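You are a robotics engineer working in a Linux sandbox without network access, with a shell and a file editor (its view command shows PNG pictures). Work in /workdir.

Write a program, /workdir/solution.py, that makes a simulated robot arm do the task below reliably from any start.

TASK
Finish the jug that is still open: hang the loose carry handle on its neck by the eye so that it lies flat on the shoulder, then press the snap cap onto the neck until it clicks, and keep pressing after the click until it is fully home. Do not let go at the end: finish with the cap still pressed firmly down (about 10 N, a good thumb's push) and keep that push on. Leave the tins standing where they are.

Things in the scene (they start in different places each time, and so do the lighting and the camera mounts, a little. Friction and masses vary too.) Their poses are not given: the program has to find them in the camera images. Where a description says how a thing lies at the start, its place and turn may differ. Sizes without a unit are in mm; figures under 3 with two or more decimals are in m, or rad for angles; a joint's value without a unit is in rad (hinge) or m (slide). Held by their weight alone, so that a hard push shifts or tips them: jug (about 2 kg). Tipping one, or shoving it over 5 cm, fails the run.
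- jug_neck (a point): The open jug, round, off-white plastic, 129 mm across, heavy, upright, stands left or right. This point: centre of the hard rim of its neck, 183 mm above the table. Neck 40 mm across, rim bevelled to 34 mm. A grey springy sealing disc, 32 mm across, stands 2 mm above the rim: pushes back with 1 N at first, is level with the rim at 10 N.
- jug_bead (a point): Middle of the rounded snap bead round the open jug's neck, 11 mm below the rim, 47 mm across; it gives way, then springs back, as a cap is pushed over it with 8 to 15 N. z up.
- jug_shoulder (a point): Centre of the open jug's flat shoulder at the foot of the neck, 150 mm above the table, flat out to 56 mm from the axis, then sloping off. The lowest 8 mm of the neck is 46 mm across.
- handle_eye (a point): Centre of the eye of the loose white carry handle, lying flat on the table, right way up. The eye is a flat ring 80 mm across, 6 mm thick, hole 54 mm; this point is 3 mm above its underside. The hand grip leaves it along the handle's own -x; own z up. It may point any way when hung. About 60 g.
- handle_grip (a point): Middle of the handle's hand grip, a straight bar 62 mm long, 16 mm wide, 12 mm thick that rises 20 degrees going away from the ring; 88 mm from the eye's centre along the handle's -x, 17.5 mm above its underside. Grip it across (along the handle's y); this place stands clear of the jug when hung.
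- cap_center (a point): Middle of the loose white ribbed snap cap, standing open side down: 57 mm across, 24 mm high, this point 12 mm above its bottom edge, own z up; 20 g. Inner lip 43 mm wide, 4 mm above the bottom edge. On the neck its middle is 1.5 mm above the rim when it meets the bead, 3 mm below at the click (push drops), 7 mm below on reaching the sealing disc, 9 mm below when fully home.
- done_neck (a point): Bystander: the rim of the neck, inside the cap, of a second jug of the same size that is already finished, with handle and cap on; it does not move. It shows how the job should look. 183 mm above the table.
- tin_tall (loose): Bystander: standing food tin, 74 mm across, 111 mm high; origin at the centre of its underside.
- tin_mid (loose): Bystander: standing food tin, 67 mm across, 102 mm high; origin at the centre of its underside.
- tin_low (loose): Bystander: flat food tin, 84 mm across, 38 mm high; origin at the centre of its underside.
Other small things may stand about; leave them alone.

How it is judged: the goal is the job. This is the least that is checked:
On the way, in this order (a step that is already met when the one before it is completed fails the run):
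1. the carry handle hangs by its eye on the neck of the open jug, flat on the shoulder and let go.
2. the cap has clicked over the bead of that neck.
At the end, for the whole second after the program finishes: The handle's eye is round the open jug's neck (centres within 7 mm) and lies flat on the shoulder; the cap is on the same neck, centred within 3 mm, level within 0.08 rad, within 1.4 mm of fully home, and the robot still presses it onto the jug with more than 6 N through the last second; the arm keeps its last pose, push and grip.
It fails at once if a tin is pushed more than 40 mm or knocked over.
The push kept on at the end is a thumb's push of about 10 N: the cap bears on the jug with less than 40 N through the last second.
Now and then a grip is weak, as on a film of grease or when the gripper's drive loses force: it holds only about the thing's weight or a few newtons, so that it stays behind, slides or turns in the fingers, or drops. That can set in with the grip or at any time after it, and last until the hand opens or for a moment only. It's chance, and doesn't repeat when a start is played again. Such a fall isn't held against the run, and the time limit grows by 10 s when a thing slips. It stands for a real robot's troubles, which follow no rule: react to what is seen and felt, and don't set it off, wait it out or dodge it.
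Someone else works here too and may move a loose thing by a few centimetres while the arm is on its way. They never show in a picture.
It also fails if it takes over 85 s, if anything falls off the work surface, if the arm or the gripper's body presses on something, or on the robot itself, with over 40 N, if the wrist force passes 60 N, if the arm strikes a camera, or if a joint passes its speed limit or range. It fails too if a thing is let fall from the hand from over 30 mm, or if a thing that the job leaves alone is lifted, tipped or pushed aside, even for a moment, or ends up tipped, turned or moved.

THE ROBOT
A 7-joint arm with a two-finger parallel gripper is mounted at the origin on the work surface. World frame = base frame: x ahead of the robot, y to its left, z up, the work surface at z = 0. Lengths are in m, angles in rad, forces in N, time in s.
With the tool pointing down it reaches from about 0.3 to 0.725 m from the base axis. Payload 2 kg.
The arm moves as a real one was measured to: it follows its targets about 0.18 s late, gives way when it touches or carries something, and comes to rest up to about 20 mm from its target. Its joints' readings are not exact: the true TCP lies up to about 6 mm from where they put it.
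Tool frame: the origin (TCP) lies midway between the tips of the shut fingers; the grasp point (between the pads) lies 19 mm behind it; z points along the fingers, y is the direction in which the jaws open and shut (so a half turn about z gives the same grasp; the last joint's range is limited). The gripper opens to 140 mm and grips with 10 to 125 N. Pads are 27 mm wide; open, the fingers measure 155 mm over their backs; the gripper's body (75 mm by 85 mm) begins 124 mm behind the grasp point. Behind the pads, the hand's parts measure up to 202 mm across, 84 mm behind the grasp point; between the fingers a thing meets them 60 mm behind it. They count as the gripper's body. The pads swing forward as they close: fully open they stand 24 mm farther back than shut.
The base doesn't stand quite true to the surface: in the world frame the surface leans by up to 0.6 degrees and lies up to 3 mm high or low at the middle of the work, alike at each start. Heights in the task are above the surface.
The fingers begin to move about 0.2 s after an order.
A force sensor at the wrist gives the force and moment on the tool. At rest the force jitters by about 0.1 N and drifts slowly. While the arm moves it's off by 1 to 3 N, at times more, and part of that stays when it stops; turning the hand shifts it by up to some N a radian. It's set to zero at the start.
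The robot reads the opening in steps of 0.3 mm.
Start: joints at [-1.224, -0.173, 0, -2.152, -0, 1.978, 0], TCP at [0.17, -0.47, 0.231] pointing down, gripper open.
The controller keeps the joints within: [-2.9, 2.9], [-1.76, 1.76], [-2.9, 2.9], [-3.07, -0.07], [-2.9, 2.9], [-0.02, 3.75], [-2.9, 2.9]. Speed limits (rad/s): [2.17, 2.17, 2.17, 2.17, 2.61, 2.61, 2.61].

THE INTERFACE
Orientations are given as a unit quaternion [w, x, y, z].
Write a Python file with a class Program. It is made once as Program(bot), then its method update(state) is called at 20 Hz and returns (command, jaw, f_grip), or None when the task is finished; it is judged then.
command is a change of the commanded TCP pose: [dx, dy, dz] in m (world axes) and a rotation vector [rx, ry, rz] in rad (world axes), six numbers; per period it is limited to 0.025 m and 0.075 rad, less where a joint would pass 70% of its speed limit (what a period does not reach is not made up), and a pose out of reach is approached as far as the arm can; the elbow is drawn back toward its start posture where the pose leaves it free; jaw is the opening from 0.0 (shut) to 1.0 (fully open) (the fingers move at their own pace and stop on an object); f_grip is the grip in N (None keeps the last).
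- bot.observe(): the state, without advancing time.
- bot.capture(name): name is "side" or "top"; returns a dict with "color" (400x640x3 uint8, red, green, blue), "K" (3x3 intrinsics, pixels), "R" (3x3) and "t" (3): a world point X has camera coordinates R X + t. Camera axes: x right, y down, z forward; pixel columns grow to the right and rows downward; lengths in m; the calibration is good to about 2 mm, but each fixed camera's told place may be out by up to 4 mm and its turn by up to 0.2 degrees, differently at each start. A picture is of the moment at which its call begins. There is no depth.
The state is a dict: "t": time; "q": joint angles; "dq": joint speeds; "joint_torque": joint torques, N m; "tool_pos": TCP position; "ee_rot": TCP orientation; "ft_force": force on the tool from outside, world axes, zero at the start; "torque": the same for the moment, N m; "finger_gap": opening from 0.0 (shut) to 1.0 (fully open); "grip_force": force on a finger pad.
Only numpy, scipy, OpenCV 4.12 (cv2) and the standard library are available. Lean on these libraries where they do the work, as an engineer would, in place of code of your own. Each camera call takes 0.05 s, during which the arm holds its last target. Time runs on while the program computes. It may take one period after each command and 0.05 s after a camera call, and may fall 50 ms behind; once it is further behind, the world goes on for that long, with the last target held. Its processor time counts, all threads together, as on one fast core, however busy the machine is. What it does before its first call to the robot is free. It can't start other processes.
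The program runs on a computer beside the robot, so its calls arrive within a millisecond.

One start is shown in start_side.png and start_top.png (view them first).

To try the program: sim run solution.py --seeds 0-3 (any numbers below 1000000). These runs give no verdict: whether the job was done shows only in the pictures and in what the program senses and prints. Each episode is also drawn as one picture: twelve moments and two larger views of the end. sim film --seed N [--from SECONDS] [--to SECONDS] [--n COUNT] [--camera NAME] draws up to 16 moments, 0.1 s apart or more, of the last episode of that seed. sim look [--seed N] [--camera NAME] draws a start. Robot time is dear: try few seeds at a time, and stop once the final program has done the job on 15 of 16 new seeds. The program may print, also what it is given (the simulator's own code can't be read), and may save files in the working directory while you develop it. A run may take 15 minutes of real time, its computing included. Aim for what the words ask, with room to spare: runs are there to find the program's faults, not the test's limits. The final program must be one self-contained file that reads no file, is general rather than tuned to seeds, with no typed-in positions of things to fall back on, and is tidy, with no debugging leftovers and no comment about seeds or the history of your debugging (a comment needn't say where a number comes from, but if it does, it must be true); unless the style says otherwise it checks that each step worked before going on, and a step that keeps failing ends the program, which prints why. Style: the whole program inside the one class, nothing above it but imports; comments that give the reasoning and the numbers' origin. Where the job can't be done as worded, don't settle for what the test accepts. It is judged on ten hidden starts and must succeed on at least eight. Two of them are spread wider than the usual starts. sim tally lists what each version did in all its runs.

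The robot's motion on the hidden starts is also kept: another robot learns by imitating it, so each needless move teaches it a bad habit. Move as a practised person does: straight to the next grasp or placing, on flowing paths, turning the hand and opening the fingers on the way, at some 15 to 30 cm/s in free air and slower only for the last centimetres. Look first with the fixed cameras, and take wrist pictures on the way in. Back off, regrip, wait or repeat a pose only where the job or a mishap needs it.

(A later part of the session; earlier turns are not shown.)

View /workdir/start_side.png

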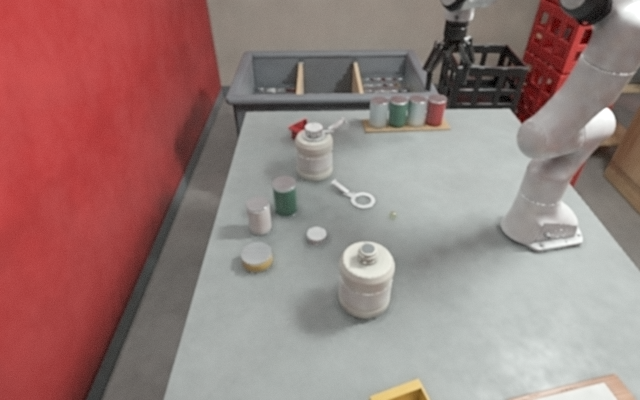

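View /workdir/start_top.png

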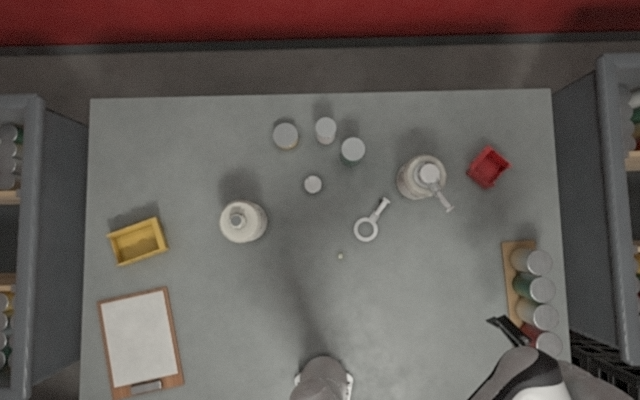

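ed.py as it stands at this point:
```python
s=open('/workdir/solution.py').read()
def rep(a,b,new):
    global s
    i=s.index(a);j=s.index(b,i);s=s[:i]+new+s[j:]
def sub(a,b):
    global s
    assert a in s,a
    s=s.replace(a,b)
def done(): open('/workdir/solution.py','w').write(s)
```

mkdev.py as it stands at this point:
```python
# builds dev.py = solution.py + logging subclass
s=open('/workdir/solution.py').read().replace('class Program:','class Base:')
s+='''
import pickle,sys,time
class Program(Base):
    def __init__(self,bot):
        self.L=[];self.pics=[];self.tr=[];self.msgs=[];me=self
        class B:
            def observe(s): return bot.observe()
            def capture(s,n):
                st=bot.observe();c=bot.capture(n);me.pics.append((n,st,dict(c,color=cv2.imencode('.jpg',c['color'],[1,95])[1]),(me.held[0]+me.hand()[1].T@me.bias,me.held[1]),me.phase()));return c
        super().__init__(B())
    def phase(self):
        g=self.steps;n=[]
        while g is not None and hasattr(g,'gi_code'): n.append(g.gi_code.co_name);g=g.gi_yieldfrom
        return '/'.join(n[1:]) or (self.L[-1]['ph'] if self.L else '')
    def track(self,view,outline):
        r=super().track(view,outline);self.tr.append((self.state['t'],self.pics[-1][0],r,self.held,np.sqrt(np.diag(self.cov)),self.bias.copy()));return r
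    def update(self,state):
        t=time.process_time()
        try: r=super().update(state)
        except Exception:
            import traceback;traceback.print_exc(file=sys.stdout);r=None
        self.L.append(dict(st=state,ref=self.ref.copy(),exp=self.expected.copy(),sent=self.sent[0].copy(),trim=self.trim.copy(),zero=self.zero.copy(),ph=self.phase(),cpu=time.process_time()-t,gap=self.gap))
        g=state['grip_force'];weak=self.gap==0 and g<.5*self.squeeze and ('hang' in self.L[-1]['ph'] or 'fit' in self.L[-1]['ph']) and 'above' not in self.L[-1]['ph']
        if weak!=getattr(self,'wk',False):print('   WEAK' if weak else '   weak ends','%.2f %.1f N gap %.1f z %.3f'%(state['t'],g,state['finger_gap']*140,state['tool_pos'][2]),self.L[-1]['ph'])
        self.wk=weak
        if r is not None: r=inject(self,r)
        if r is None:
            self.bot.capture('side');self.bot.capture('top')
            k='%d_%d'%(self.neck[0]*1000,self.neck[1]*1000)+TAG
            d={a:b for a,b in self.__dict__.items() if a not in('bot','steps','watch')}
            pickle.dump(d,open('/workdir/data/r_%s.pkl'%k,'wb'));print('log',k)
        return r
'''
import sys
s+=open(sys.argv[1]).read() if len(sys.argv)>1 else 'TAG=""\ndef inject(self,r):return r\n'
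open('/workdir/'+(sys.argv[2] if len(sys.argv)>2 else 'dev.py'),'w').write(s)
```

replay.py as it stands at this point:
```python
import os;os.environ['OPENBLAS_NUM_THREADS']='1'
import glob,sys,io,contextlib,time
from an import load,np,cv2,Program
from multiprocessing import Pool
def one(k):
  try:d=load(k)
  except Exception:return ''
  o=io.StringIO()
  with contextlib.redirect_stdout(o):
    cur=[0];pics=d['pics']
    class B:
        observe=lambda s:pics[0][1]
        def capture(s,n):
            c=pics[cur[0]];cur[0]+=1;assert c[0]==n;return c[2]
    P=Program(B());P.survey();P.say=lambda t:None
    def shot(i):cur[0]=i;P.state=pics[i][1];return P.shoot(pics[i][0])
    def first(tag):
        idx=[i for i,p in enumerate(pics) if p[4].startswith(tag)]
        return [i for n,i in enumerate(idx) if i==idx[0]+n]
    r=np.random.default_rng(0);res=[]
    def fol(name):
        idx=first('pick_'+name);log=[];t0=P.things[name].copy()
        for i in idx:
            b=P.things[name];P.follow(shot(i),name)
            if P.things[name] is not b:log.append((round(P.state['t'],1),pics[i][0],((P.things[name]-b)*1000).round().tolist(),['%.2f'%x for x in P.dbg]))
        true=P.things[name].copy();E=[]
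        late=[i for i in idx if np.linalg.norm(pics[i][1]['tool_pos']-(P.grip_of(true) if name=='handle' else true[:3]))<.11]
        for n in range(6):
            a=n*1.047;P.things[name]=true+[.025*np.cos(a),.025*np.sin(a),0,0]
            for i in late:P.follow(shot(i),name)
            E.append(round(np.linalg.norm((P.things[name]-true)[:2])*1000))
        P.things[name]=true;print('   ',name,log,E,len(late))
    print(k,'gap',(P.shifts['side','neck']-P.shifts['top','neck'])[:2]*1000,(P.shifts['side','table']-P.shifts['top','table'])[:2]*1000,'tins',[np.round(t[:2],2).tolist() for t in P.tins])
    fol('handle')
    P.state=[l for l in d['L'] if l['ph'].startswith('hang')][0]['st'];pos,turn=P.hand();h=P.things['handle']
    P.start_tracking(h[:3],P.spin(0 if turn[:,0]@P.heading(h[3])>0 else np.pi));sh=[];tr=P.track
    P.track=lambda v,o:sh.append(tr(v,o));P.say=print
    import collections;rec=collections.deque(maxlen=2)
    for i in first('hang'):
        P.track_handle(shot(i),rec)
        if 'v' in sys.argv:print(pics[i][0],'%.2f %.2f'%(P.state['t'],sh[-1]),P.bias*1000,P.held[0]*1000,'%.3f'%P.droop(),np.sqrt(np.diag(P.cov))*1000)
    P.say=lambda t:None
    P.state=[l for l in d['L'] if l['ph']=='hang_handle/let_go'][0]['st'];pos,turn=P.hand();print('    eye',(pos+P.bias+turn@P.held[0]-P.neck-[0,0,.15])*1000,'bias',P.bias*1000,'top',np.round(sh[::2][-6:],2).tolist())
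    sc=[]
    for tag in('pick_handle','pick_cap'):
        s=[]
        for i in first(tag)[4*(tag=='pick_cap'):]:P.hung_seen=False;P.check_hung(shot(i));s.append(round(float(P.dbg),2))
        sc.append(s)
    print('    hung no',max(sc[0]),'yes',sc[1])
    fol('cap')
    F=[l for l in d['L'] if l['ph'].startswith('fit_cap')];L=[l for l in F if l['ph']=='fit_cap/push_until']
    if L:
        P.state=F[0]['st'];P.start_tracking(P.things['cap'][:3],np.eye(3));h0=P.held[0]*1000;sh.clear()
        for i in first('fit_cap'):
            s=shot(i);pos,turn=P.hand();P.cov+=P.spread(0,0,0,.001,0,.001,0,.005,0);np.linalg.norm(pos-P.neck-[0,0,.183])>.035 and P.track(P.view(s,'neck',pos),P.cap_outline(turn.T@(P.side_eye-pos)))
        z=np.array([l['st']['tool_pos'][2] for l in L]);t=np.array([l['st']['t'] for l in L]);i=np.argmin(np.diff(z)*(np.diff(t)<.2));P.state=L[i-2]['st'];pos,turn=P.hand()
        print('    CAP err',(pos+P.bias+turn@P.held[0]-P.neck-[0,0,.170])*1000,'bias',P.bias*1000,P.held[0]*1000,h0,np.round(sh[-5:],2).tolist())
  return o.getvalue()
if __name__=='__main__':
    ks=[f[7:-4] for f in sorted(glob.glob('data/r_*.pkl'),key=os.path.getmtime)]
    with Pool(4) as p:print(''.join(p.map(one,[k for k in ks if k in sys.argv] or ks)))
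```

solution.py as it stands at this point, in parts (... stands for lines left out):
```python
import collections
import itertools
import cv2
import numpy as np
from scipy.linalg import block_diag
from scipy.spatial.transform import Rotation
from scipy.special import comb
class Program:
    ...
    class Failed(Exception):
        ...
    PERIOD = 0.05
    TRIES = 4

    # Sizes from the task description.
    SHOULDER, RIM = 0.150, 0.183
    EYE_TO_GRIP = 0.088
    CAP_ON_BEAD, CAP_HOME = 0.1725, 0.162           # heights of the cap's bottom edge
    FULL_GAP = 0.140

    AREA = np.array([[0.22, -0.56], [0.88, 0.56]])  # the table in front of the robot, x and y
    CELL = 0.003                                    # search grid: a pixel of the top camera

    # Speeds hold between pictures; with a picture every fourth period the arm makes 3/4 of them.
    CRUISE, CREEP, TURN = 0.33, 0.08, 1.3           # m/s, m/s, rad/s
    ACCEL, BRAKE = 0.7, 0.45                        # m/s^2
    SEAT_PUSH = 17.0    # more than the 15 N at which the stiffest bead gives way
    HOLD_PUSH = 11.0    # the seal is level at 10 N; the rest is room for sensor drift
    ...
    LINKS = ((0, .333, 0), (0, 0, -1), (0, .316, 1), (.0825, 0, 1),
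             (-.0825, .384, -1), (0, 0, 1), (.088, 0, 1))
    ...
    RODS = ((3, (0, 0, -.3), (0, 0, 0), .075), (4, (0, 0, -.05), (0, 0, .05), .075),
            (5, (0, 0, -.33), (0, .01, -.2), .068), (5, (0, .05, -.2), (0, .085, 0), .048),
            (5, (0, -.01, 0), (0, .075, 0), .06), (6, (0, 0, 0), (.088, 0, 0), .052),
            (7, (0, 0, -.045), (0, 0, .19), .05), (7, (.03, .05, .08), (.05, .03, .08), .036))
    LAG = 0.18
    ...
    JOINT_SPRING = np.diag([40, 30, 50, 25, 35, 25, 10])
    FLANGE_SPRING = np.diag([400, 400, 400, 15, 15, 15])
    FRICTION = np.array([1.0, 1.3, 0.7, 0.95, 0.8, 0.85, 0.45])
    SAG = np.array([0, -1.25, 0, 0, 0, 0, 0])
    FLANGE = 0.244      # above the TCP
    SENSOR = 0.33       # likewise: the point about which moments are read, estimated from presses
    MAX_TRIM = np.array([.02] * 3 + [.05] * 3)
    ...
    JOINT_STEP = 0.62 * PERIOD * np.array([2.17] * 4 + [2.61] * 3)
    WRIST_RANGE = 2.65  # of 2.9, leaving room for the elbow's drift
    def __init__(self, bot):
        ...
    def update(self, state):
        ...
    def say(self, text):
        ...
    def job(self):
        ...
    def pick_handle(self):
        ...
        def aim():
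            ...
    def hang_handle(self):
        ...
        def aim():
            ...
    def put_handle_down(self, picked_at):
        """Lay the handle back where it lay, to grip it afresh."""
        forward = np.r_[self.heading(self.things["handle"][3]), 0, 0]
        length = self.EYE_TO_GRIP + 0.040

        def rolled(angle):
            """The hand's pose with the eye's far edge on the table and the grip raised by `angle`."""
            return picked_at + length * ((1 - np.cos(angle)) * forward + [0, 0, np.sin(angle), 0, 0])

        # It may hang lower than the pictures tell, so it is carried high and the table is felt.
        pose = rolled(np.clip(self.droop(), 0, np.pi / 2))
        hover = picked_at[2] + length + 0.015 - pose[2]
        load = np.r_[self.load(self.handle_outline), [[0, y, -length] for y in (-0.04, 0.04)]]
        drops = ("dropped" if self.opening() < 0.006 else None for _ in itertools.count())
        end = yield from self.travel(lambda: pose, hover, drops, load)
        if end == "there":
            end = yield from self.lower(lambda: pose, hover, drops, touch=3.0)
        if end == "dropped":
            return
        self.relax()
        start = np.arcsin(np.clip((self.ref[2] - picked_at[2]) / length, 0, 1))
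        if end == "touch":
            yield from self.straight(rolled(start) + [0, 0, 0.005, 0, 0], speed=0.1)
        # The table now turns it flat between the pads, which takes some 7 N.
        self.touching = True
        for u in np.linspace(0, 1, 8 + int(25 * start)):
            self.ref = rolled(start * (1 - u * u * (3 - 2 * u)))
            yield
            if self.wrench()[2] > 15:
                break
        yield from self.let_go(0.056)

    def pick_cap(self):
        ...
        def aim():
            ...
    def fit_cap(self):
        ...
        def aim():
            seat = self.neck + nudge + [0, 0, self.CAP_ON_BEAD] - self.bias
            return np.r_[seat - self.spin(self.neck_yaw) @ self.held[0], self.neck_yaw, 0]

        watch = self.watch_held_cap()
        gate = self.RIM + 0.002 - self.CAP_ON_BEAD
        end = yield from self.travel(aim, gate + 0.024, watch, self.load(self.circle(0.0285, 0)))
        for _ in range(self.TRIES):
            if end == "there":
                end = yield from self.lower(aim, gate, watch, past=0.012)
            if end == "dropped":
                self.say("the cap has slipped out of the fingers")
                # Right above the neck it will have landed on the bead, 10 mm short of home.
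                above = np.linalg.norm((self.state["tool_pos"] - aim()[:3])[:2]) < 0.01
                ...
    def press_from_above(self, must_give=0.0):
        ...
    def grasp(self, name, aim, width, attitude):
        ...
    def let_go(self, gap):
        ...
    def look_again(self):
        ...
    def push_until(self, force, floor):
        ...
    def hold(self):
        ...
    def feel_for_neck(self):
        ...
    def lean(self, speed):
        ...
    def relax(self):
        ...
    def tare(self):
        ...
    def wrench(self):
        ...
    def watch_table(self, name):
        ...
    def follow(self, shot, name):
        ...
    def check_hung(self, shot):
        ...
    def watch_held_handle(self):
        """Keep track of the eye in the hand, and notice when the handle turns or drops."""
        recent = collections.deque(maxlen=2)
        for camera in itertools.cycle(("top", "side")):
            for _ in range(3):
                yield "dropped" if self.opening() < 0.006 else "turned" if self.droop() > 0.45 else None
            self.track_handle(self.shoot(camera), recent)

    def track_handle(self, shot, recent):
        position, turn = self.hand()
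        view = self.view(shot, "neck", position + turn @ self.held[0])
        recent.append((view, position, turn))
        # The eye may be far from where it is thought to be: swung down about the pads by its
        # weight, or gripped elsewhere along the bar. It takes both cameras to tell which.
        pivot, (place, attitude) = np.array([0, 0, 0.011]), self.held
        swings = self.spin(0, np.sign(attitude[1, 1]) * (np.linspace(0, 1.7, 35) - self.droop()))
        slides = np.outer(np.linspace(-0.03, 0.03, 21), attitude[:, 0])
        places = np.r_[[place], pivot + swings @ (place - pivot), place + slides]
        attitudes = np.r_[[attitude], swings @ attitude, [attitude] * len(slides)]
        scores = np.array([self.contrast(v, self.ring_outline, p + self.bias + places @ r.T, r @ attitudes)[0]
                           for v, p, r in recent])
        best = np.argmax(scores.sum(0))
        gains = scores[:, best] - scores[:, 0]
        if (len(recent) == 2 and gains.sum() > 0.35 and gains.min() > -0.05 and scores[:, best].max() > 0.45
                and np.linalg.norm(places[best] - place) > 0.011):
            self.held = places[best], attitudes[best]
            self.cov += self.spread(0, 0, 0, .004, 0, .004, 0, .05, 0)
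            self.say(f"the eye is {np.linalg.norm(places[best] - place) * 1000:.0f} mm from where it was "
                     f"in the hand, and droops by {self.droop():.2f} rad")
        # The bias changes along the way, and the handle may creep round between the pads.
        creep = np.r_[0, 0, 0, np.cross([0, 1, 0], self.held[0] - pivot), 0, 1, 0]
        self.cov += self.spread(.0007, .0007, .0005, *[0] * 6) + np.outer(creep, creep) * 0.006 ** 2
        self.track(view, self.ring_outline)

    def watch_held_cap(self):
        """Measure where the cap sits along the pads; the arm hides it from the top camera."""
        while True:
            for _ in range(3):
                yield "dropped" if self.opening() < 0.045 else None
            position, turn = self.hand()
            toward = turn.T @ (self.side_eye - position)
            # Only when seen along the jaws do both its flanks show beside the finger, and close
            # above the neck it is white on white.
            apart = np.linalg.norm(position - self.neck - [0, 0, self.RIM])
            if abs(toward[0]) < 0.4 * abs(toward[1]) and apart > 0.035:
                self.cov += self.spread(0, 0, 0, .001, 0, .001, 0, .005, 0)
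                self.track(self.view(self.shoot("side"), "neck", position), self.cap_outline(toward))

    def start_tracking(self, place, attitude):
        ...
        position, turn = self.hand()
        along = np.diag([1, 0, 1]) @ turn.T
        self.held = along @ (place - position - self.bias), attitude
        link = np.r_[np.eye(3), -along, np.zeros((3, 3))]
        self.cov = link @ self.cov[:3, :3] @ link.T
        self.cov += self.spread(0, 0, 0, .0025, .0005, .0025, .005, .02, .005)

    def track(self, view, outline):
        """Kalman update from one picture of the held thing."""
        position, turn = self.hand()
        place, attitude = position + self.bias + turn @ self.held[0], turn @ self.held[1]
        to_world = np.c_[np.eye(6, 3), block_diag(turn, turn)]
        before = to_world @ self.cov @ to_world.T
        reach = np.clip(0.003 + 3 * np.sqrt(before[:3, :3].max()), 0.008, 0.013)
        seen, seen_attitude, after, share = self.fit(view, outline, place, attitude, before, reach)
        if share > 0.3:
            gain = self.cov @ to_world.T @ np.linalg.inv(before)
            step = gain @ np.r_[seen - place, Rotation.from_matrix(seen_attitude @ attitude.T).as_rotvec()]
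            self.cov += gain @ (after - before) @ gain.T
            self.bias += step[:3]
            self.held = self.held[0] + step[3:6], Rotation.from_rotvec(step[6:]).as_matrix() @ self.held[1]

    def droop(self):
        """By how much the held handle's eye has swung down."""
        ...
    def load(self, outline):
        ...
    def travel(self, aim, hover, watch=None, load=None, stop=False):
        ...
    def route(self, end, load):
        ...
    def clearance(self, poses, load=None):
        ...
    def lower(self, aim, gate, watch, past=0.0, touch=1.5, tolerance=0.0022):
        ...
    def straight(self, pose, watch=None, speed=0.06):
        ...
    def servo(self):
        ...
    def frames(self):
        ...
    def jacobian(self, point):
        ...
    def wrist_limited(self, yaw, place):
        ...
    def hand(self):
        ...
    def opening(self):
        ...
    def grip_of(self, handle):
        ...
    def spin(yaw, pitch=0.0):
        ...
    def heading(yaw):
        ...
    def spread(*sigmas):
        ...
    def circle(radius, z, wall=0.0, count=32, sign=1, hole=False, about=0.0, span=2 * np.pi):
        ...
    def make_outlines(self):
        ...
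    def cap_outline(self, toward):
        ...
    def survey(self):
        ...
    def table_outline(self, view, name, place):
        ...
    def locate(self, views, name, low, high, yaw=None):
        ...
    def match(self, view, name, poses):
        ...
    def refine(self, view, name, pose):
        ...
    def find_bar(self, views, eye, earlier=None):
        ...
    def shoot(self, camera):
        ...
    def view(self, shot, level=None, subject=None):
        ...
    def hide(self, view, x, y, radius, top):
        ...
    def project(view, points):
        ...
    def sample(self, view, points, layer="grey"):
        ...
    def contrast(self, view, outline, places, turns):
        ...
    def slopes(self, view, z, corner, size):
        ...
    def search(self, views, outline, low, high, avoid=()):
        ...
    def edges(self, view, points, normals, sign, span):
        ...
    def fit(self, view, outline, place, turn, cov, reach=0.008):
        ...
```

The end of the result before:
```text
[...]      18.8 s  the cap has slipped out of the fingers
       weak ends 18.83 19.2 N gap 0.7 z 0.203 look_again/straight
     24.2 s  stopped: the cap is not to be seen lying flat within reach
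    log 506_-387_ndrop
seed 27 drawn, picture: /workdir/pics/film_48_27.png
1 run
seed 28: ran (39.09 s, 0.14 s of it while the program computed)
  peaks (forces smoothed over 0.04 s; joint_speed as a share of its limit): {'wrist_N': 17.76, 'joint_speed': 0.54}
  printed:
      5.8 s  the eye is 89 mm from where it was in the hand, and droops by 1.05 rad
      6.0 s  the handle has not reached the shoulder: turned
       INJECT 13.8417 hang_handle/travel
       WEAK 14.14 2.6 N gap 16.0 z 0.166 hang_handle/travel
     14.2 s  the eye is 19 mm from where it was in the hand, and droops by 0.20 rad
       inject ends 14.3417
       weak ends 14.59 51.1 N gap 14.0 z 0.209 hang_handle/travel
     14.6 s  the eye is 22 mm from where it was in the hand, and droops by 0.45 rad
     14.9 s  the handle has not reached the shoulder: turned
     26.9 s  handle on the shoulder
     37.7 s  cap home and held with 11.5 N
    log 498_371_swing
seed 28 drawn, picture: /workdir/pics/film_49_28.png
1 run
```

```bash
cd /workdir && python3 an.py 498_371_swing pic 4.5 12 a.png;  python3 an.py 498_371_swing 4.5 13 4 | sed -E 's/ e \[.*trim \[[^]]*\]//' | cut -c1-150; sim film --seed 27 --from 17.1 --to 19 --n 16 --camera side; sim film --seed 28 --from 5 --to 11 --n 16 --camera side
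```

View /workdir/a.png

View /workdir/pics/part_3_27.png

View /workdir/pics/part_4_28.png

```text
4.54 handle/grasp/lower p [562.2 139.2  26.4] ref-p [ 0.3 -0.5 -7.4] F [-0.6  0.1  0.2] g 56 0
4.74 handle/grasp/lower p [562.3 139.1  18.2] ref-p [ 0.2 -0.4 -6.9] F [-0.3  0.4  0.5] g 56 0
4.94 handle/grasp/lower p [562.5 138.8  11. ] ref-p [ 0.  -0.1 -5. ] F [-0.4  0.6 -0.1] g 56 0
5.14 pick_handle/grasp p [562.7 138.6   6. ] ref-p [-0.2  0.1 -0. ] F [-0.2  0.2 -0.2] g 56 0
5.34 pick_handle/grasp p [562.2 139.6   5.3] ref-p [ 0.3 -0.9  0.7] F [-0.2  0.3  0.3] g 34 0
5.54 hang_handle/travel p [562.9 139.4   6. ] ref-p [-0.5 -0.7 13.5] F [ 0.1  0.  -0.7] g 14 50
5.79 hang_handle/travel p [561.3 138.2  19.8] ref-p [ 1.   0.8 36.9] F [-0.6  0.9 -2.6] g 14 50
6.04 handle_down/travel p [563.4 139.3  60.8] ref-p [-1.1  1.   3.6] F [-0.3  0.8  0.4] g 14 50
6.24 handle_down/travel p [563.6 141.1  70.1] ref-p [-0.1 12.  18.7] F [ 0.1 -0.1 -0.8] g 14 50
6.44 handle_down/travel p [560.9 152.8  84.6] ref-p [ 4.7 23.5 46.7] F [ 0.5 -0.2 -2.7] g 14 50
6.64 handle_down/travel p [563.4 178.5 129.4] ref-p [ 3.7 15.7 31. ] F [ 1.3 -0.1 -0. ] g 14 50
6.84 handle_down/travel p [563.9 196.3 163.5] ref-p [4.2 8.4 3.2] F [0.9 0.1 0.2] g 14 50
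7.04 handle_down/travel p [564.1 203.8 167.8] ref-p [  4.1   2.  -18.8] F [-0.1  0.9  0.6] g 14 50
7.24 _handle_down/lower p [567.7 204.8 147.3] ref-p [  0.5   1.1 -11.4] F [ 0.8 -0.  -0.8] g 14 50
7.44 _handle_down/lower p [569.4 204.7 128.1] ref-p [-1.2  1.2 -1.5] F [ 0.7 -0.2 -1.8] g 14 49
7.64 _handle_down/lower p [568.9 205.7 121.9] ref-p [-0.7  0.2 -1.8] F [-0.1 -0.5 -0.9] g 13 55
7.84 le/put_handle_down p [569.1 205.9 119.6] ref-p [-0.7  2.5  0.5] F [ 0.6 -0.2 -0.9] g 13 55
8.04 le/put_handle_down p [569.1 205.9 118.7] ref-p [-1.3 -4.4 -2.5] F [ 0.5 -0.3 -0.7] g 13 55
8.24 le/put_handle_down p [569.2 201.3 115.3] ref-p [ -2.5 -13.1  -8.1] F [ 0.4  0.4 -0.9] g 13 55
8.44 le/put_handle_down p [569.1 188.2 105.2] ref-p [ -3.8 -16.  -12.7] F [ 1.1 -0.6 -1.1] g 13 55
8.64 le/put_handle_down p [567.4 172.4  91.1] ref-p [ -3.3 -14.8 -18.1] F [ 0.1 -0.6 -1. ] g 13 55
8.84 le/put_handle_down p [565.  157.6  73.4] ref-p [ -1.9 -10.8 -22.2] F [ 0.  -0.3 -1.5] g 13 55
9.04 le/put_handle_down p [563.2 146.8  51.9] ref-p [ -0.5  -5.9 -21.6] F [ 0.5 -0.4 -1.1] g 13 55
9.24 le/put_handle_down p [561.8 141.4  30.9] ref-p [  0.8  -2.5 -16.6] F [ 0.3 -1.4 -1.7] g 13 55
9.44 le/put_handle_down p [561.  139.8  14.8] ref-p [ 1.5 -1.1 -8.5] F [-0.4 -1.  -1. ] g 13 55
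9.64 handle_down/let_go p [562.7 139.8  12.2] ref-p [-0.6 -0.3 -0.3] F [-0.7 -1.6  4.4] g 13 56
9.84 ook_again/straight p [563.3 140.2  13.1] ref-p [-1.3 -0.6 -0.6] F [ 0.1 -0.5  0.1] g 36 0
10.04 ook_again/straight p [561.8 139.4  13. ] ref-p [ 0.3  0.2 12.7] F [ 0.3 -0.2 -1. ] g 56 0
10.24 ook_again/straight p [561.7 139.1  24.3] ref-p [ 0.3  0.5 25.1] F [ 0.5 -1.3 -1.7] g 56 0
10.44 ook_again/straight p [563.1 139.7  50.8] ref-p [-1.1 -0.1 24.3] F [ 0.8 -0.9 -1.2] g 56 0
10.64 ook_again/straight p [563.1 139.2  78.8] ref-p [-1.   0.3 15.8] F [ 0.3 -0.5 -0.2] g 56 0
10.84 andle/grasp/travel p [562.3 138.9  98.5] ref-p [ 0.1 -0.2 -0.1] F [ 0.1 -0.7  0.3] g 56 0
11.19 andle/grasp/travel p [561.8 137.4 100.5] ref-p [  1.4  -0.4 -23.6] F [0.6 0.2 0.8] g 56 0
11.44 andle/grasp/travel p [563.  136.1  70.5] ref-p [  0.2   0.9 -13.5] F [ 0.8 -0.4  0.3] g 56 0
11.69 handle/grasp/lower p [561.6 136.1  48.8] ref-p [ 1.6  0.9 -7.8] F [-0.2 -0.  -0.3] g 56 0
11.99 handle/grasp/lower p [563.4 136.7  37.4] ref-p [ -0.2   0.4 -10.4] F [-0.3 -0.3  0.2] g 56 0
12.24 handle/grasp/lower p [563.  136.6  23.8] ref-p [ 0.3  0.4 -6.9] F [-0.4 -0.1 -0. ] g 56 0
12.44 handle/grasp/lower p [563.4 137.1  16.2] ref-p [-0.1 -0.  -6.4] F [ 0.4 -0.3 -0.3] g 56 0
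12.64 handle/grasp/lower p [563.6 137.3   9.6] ref-p [-0.4 -0.2 -3.6] F [ 0.1 -0.1 -0.4] g 56 0
12.84 pick_handle/grasp p [563.4 137.2   5.5] ref-p [-0.2 -0.1  0.5] F [ 0.2  0.1 -0.5] g 56 0
picture: /workdir/pics/part_3_27.png
picture: /workdir/pics/part_4_28.png
```

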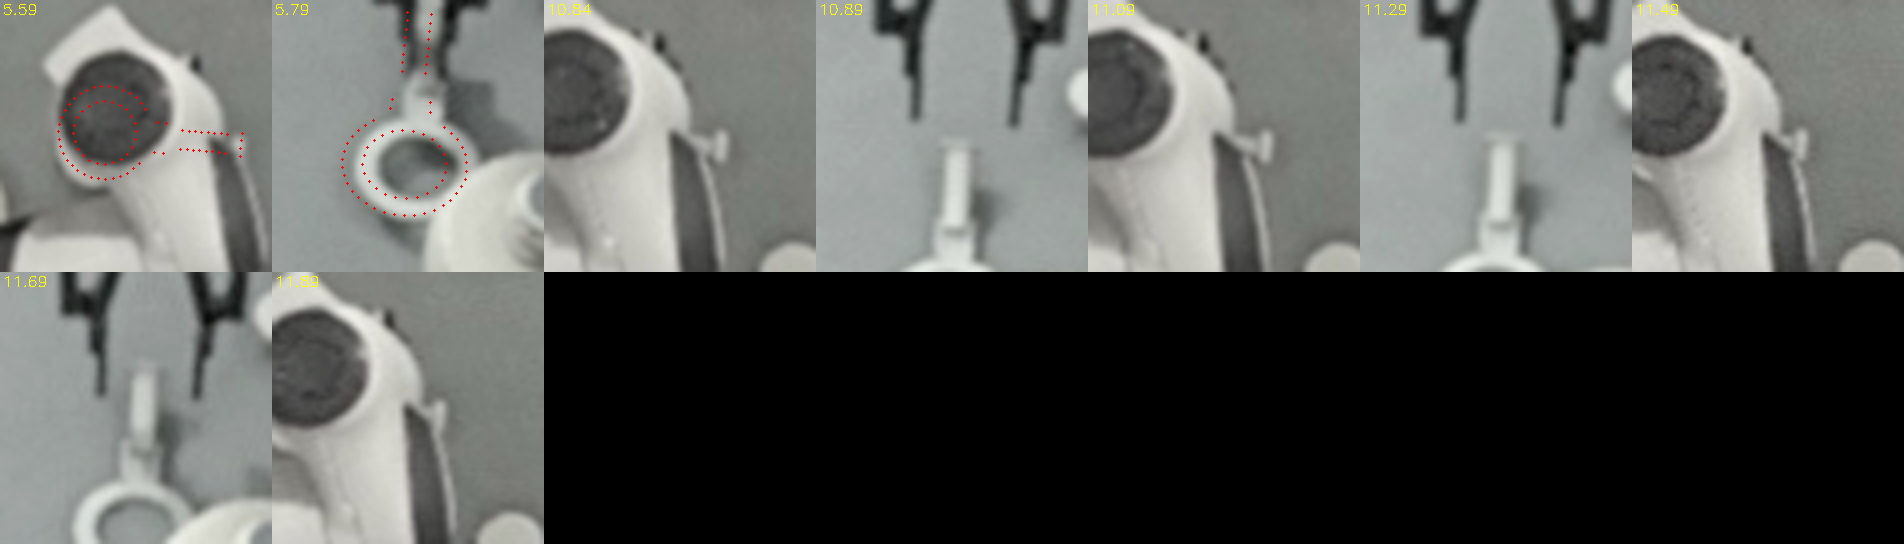

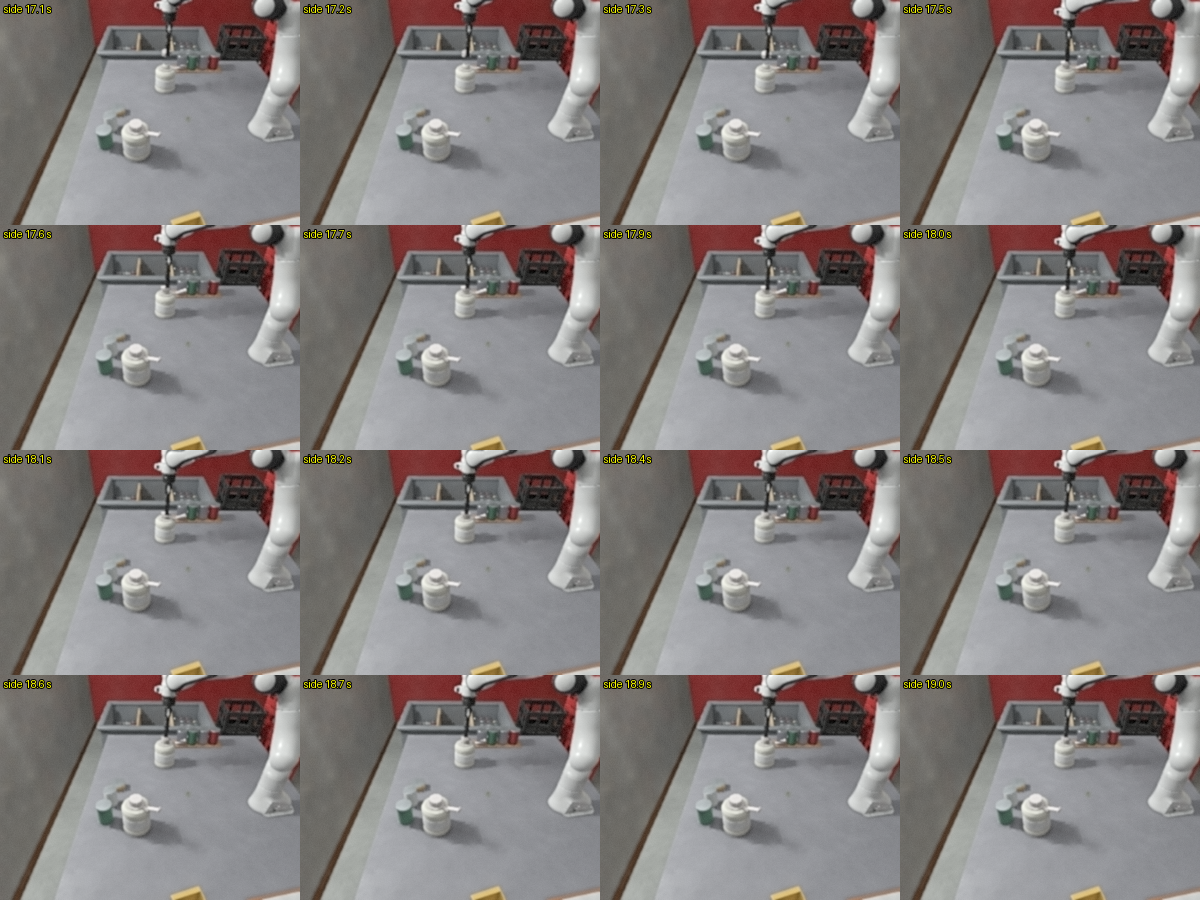

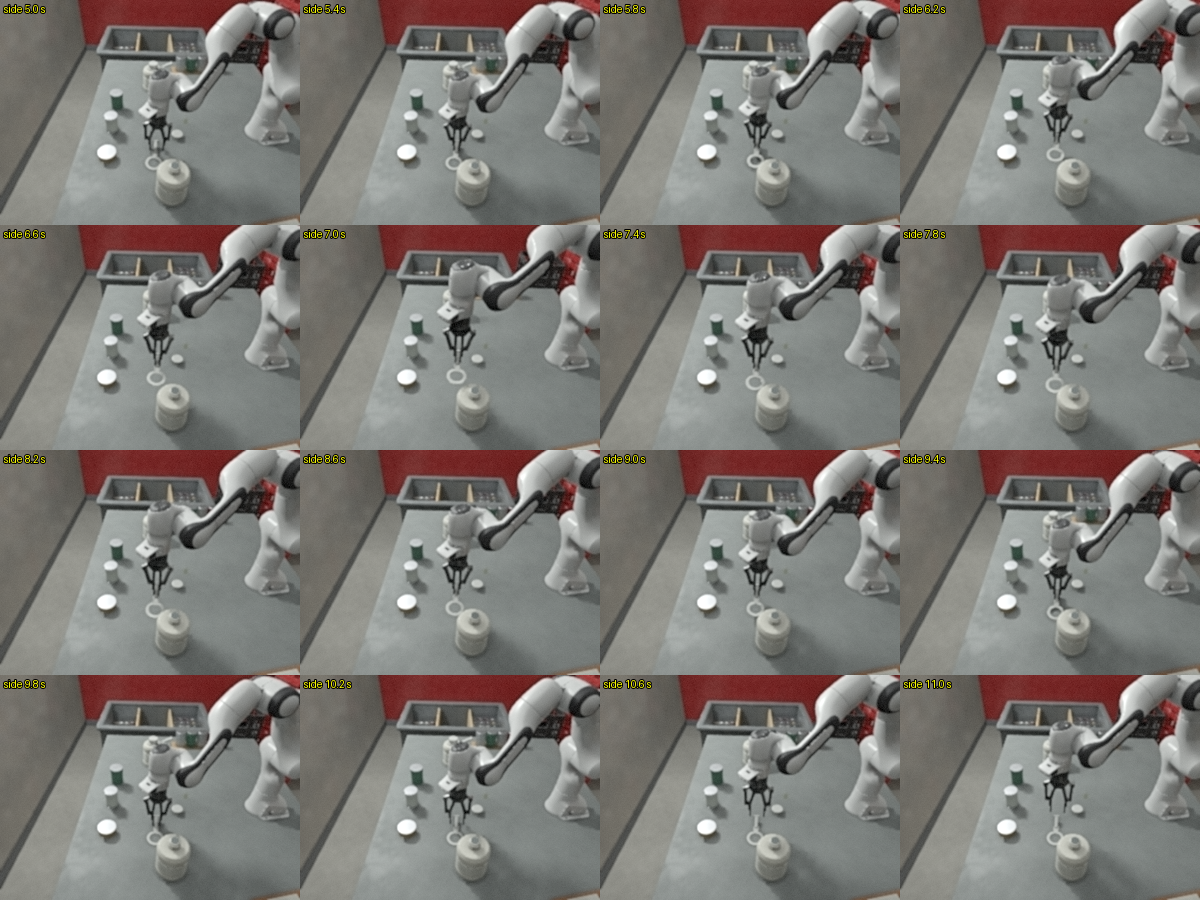

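```bash
cd /workdir && python3 - <<'E'
from ed import *
rep('''    def track_handle(self''','''    def watch_held_cap(self):''','''    def track_handle(self, shot, recent):
        position, turn = self.hand()
        view = self.view(shot, "neck", position + turn @ self.held[0])
        recent.append((view, position, turn))
        # The bias changes along the way, and the handle may creep round between the pads.
        creep = np.r_[0, 0, 0, np.cross([0, 1, 0], self.held[0] - self.PIVOT), 0, 1, 0]
        self.cov += self.spread(.0007, .0007, .0005, *[0] * 6) + np.outer(creep, creep) * 0.006 ** 2
        if not self.track(view, self.ring_outline, 0.7):
            if len(recent) == 2:
                self.find_eye(recent)
            self.track(view, self.ring_outline, 0.3)

    def find_eye(self, recent):
        """Has the eye swung down, or is the bar gripped elsewhere? It takes both cameras to tell."""
        place, attitude = self.held
        swings = self.spin(0, np.sign(attitude[1, 1]) * (np.linspace(0, 1.7, 35) - self.droop()))
        slides = np.outer(np.linspace(-0.03, 0.03, 21), attitude[:, 0])
        places = np.r_[[place], self.PIVOT + swings @ (place - self.PIVOT), place + slides]
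        attitudes = np.r_[[attitude], swings @ attitude, [attitude] * len(slides)]
        scores = np.array([self.contrast(view, self.ring_outline, position + self.bias + places @ turn.T,
                                         turn @ attitudes)[0] for view, position, turn in recent])
        above_table = self.state["tool_pos"][2] + places[:, 2] > -0.01
        best = np.argmax(scores.sum(0) * above_table)
        gains, shift = scores[:, best] - scores[:, 0], np.linalg.norm(places[best] - place)
        # Shifts of up to a centimetre are left to the filter.
        if shift > 0.011 and gains.sum() > 0.35 and gains.min() > -0.05 and scores[:, best].max() > 0.45:
            self.held = places[best], attitudes[best]
            self.cov += self.spread(0, 0, 0, .004, 0, .004, 0, .05, 0)
            self.say(f"the eye has shifted {shift * 1000:.0f} mm in the hand, droop {self.droop():.2f} rad")

''')
sub('''    def track(self, view, outline):
        """Kalman update from one picture of the held thing."""''','''    def track(self, view, outline, needed):
        """Kalman update from one picture, if the share `needed` of the held thing's outline fits."""''')
sub("        if share > 0.3:\n            gain","        if share > needed:\n            gain")
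sub('''.as_matrix() @ self.held[1]

    def droop''','''.as_matrix() @ self.held[1]
        return share > needed

    def droop''')
sub("self.cap_outline(toward))","self.cap_outline(toward), 0.3)")
sub('''    FULL_GAP = 0.140
''','''    FULL_GAP = 0.140
    PIVOT = np.array([0, 0, 0.011])                 # the middle of the gripped bar, in the hand frame
''')
rep('''        # It may hang lower than the pictures tell''','''        if end == "dropped":
            return
        self.relax()''','''        # It may hang lower than the pictures tell, so it is carried high and the table is felt.
        hover, end = length + 0.015, "there"
        drops = ("dropped" if self.opening() < 0.006 else None for _ in itertools.count())
        if np.linalg.norm((self.ref - picked_at)[:2]) > 0.02:
            load = np.r_[self.load(self.handle_outline), [[0, y, -length] for y in (-0.04, 0.04)]]
            end = yield from self.travel(lambda: picked_at, hover, drops, load)
        if end == "there":
            end = yield from self.lower(lambda: picked_at, hover, drops, touch=3.0)
''')
sub('''above = np.linalg.norm((self.state["tool_pos"] - aim()[:3])[:2]) < 0.01''','''above = np.linalg.norm((self.state["tool_pos"] + self.bias - self.neck)[:2]) < 0.015''')
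done()
s=open('mkdev.py').read().replace("def track(self,view,outline):","def track(self,view,outline,n):").replace("super().track(view,outline)","super().track(view,outline,n)");open('mkdev.py','w').write(s)
s=open('replay.py').read().replace("P.track=lambda v,o:sh.append(tr(v,o))","P.track=lambda v,o,n=.3:(sh.append(tr(v,o,n)),sh[-1])[1];P.dbg=0").replace(",['%.2f'%x for x in P.dbg]","").replace("np.round(sh[::2][-6:],2).tolist()","").replace(",np.round(sh[-5:],2).tolist()","");open('replay.py','w').write(s)
E
python3 replay.py > o.txt;  grep -E "gap|eye|handle \[\(|cap \[\(" o.txt | cut -c1-100 | sed 's/ gap.*//' | paste -sd' ' | sed -E 's/ ([0-9]{3}_)/\n\1/g'
```

```text
575_-372     eye [ 0.  -1.3 -0.4] bias [-3.3 11.5 -0.5] top
461_361     eye [-2.4 -0.1  1.9] bias [-2.   2.7 -1.4] top
544_362     handle [(2.4, 'top', [17.0, -9.0, -0.0, 2.0])] [3, 3, 3, 3, 4, 4] 7     eye [-0.4 -0.1  3.6] bias [-1.2  3.5  0.9] top
537_-219     handle [(2.5, 'side', [-13.0, 22.0, 0.0, 11.0])] [1, 1, 2, 0, 1, 1] 5     eye [-0.7 -0.6 -0. ] bias [-2.6  2.6  0. ] top
483_364     eye [-0.5  0.3  1.2] bias [-5.2  0.2 -0.5] top
527_402     eye [ 0.  -0.7  1.5] bias [-4.8  2.3 -0.7] top
434_-332     eye [-0.4  0.1 -0.6] bias [-1.4  4.3  0.1] top
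412_416     handle [(2.9, 'side', [8.0, 11.0, 0.0, 38.0])] [0, 0, 0, 0, 0, 0] 5     eye [-0.7 -0.2  2.8] bias [-5.5 -3.1 -0.3] top
556_194     eye [-0.6 -0.2  1.4] bias [-3.5  3.8  0.2] top
487_-291     eye [ 1.4 -0.3 -1. ] bias [-4.6  8.5 -0.6] top
674_-206     handle [(2.0, 'top', [-19.0, -11.0, -0.0, -8.0])] [1, 1, 1, 1, 1, 1] 5     eye [ 0.5 -1.2 -1.8] bias [ 1.1  9.7 -3.2] top
527_-353     handle [(2.0, 'side', [-18.0, -27.0, 0.0, 29.0])] [2, 1, 2, 1, 1, 2] 6     eye [-0.7 -1.2 -1.5] bias [-2.8  5.9 -1.3] top
636_-231     eye [ 0.6  0.3 -1.1] bias [-5.4  8.2  1.1] top
623_-245     eye [ 0.4 -0.4 -0.3] bias [-3.3  6.3 -0.6] top
591_219     eye [1.  1.  2.1] bias [-6.8  1.8  0.2] top
593_328     eye [-0.7 -0.5  3.2] bias [-8.   4.6 -1.6] top
524_296     eye [-0.3  0.4  2.9] bias [-7.9  4.6  0.5] top
449_-265     handle [(3.7, 'side', [17.0, -8.0, -0.0, 16.0])] [25, 25, 25, 25, 25, 25] 4     eye [-18.7  -2.    2.8] bias [-2.7 -2.8  1.2] top
481_-360     handle [(2.5, 'side', [31.0, 17.0, 0.0, 3.0])] [1, 0, 1, 1, 1, 0] 5 the eye has shifted 12 mm in the hand, droop 0.15 rad     eye [-175.5   14.5  -14.9] bias [-3.   6.4 -1.3] top
551_375_slide     eye [-0.1 -1.2  3.1] bias [-4.5  5.   0.5] top
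563_-265_swing     handle [(2.5, 'side', [-21.0, 13.0, -0.0, 6.0])] [1, 2, 1, 1, 1, 1] 6 the eye has shifted 40 mm in the hand, droop 0.45 rad     eye [ -0.7  -0.7 -44. ] bias [-2.9  1.9 -0. ] top
625_281_hdrop     handle [(1.4, 'top', [21.0, 17.0, 0.0, -1.0])] [0, 1, 0, 0, 0, 0] 5     eye [ 2.5 -0.9 -0. ] bias [ 0.9 -0.3 -0.3] top
477_-213_cdrop     handle [(2.0, 'side', [-32.0, -15.0, 0.0, -2.0])] [0, 1, 1, 1, 0, 0] 4     eye [ 0.6  0.1 -0.3] bias [-5.9  8.9  0.6] top
640_-223_swing the eye has shifted 40 mm in the hand, droop 0.45 rad     eye [1.6 0.  0.9] bias [-3.2  3.3 -0.2] top
532_226_swing     eye [ 2.5  0.8 -2.2] bias [-7.8  3.3 -0.6] top
584_219_swing the eye has shifted 30 mm in the hand, droop 0.35 rad     eye [-12.5   4.8 -26.8] bias [-2.1  7.1 -0.9] top
506_-387_ndrop     handle [(1.9, 'top', [-26.0, 19.0, 0.0, 20.0])] [0, 0, 0, 0, 0, 0] 5     eye [-0.6 -0.1 -0.8] bias [2.8 5.4 0.6] top
498_371_swing     eye [-2.7 -3.4  2.4] bias [-7.9  0.7 -0. ] top
```

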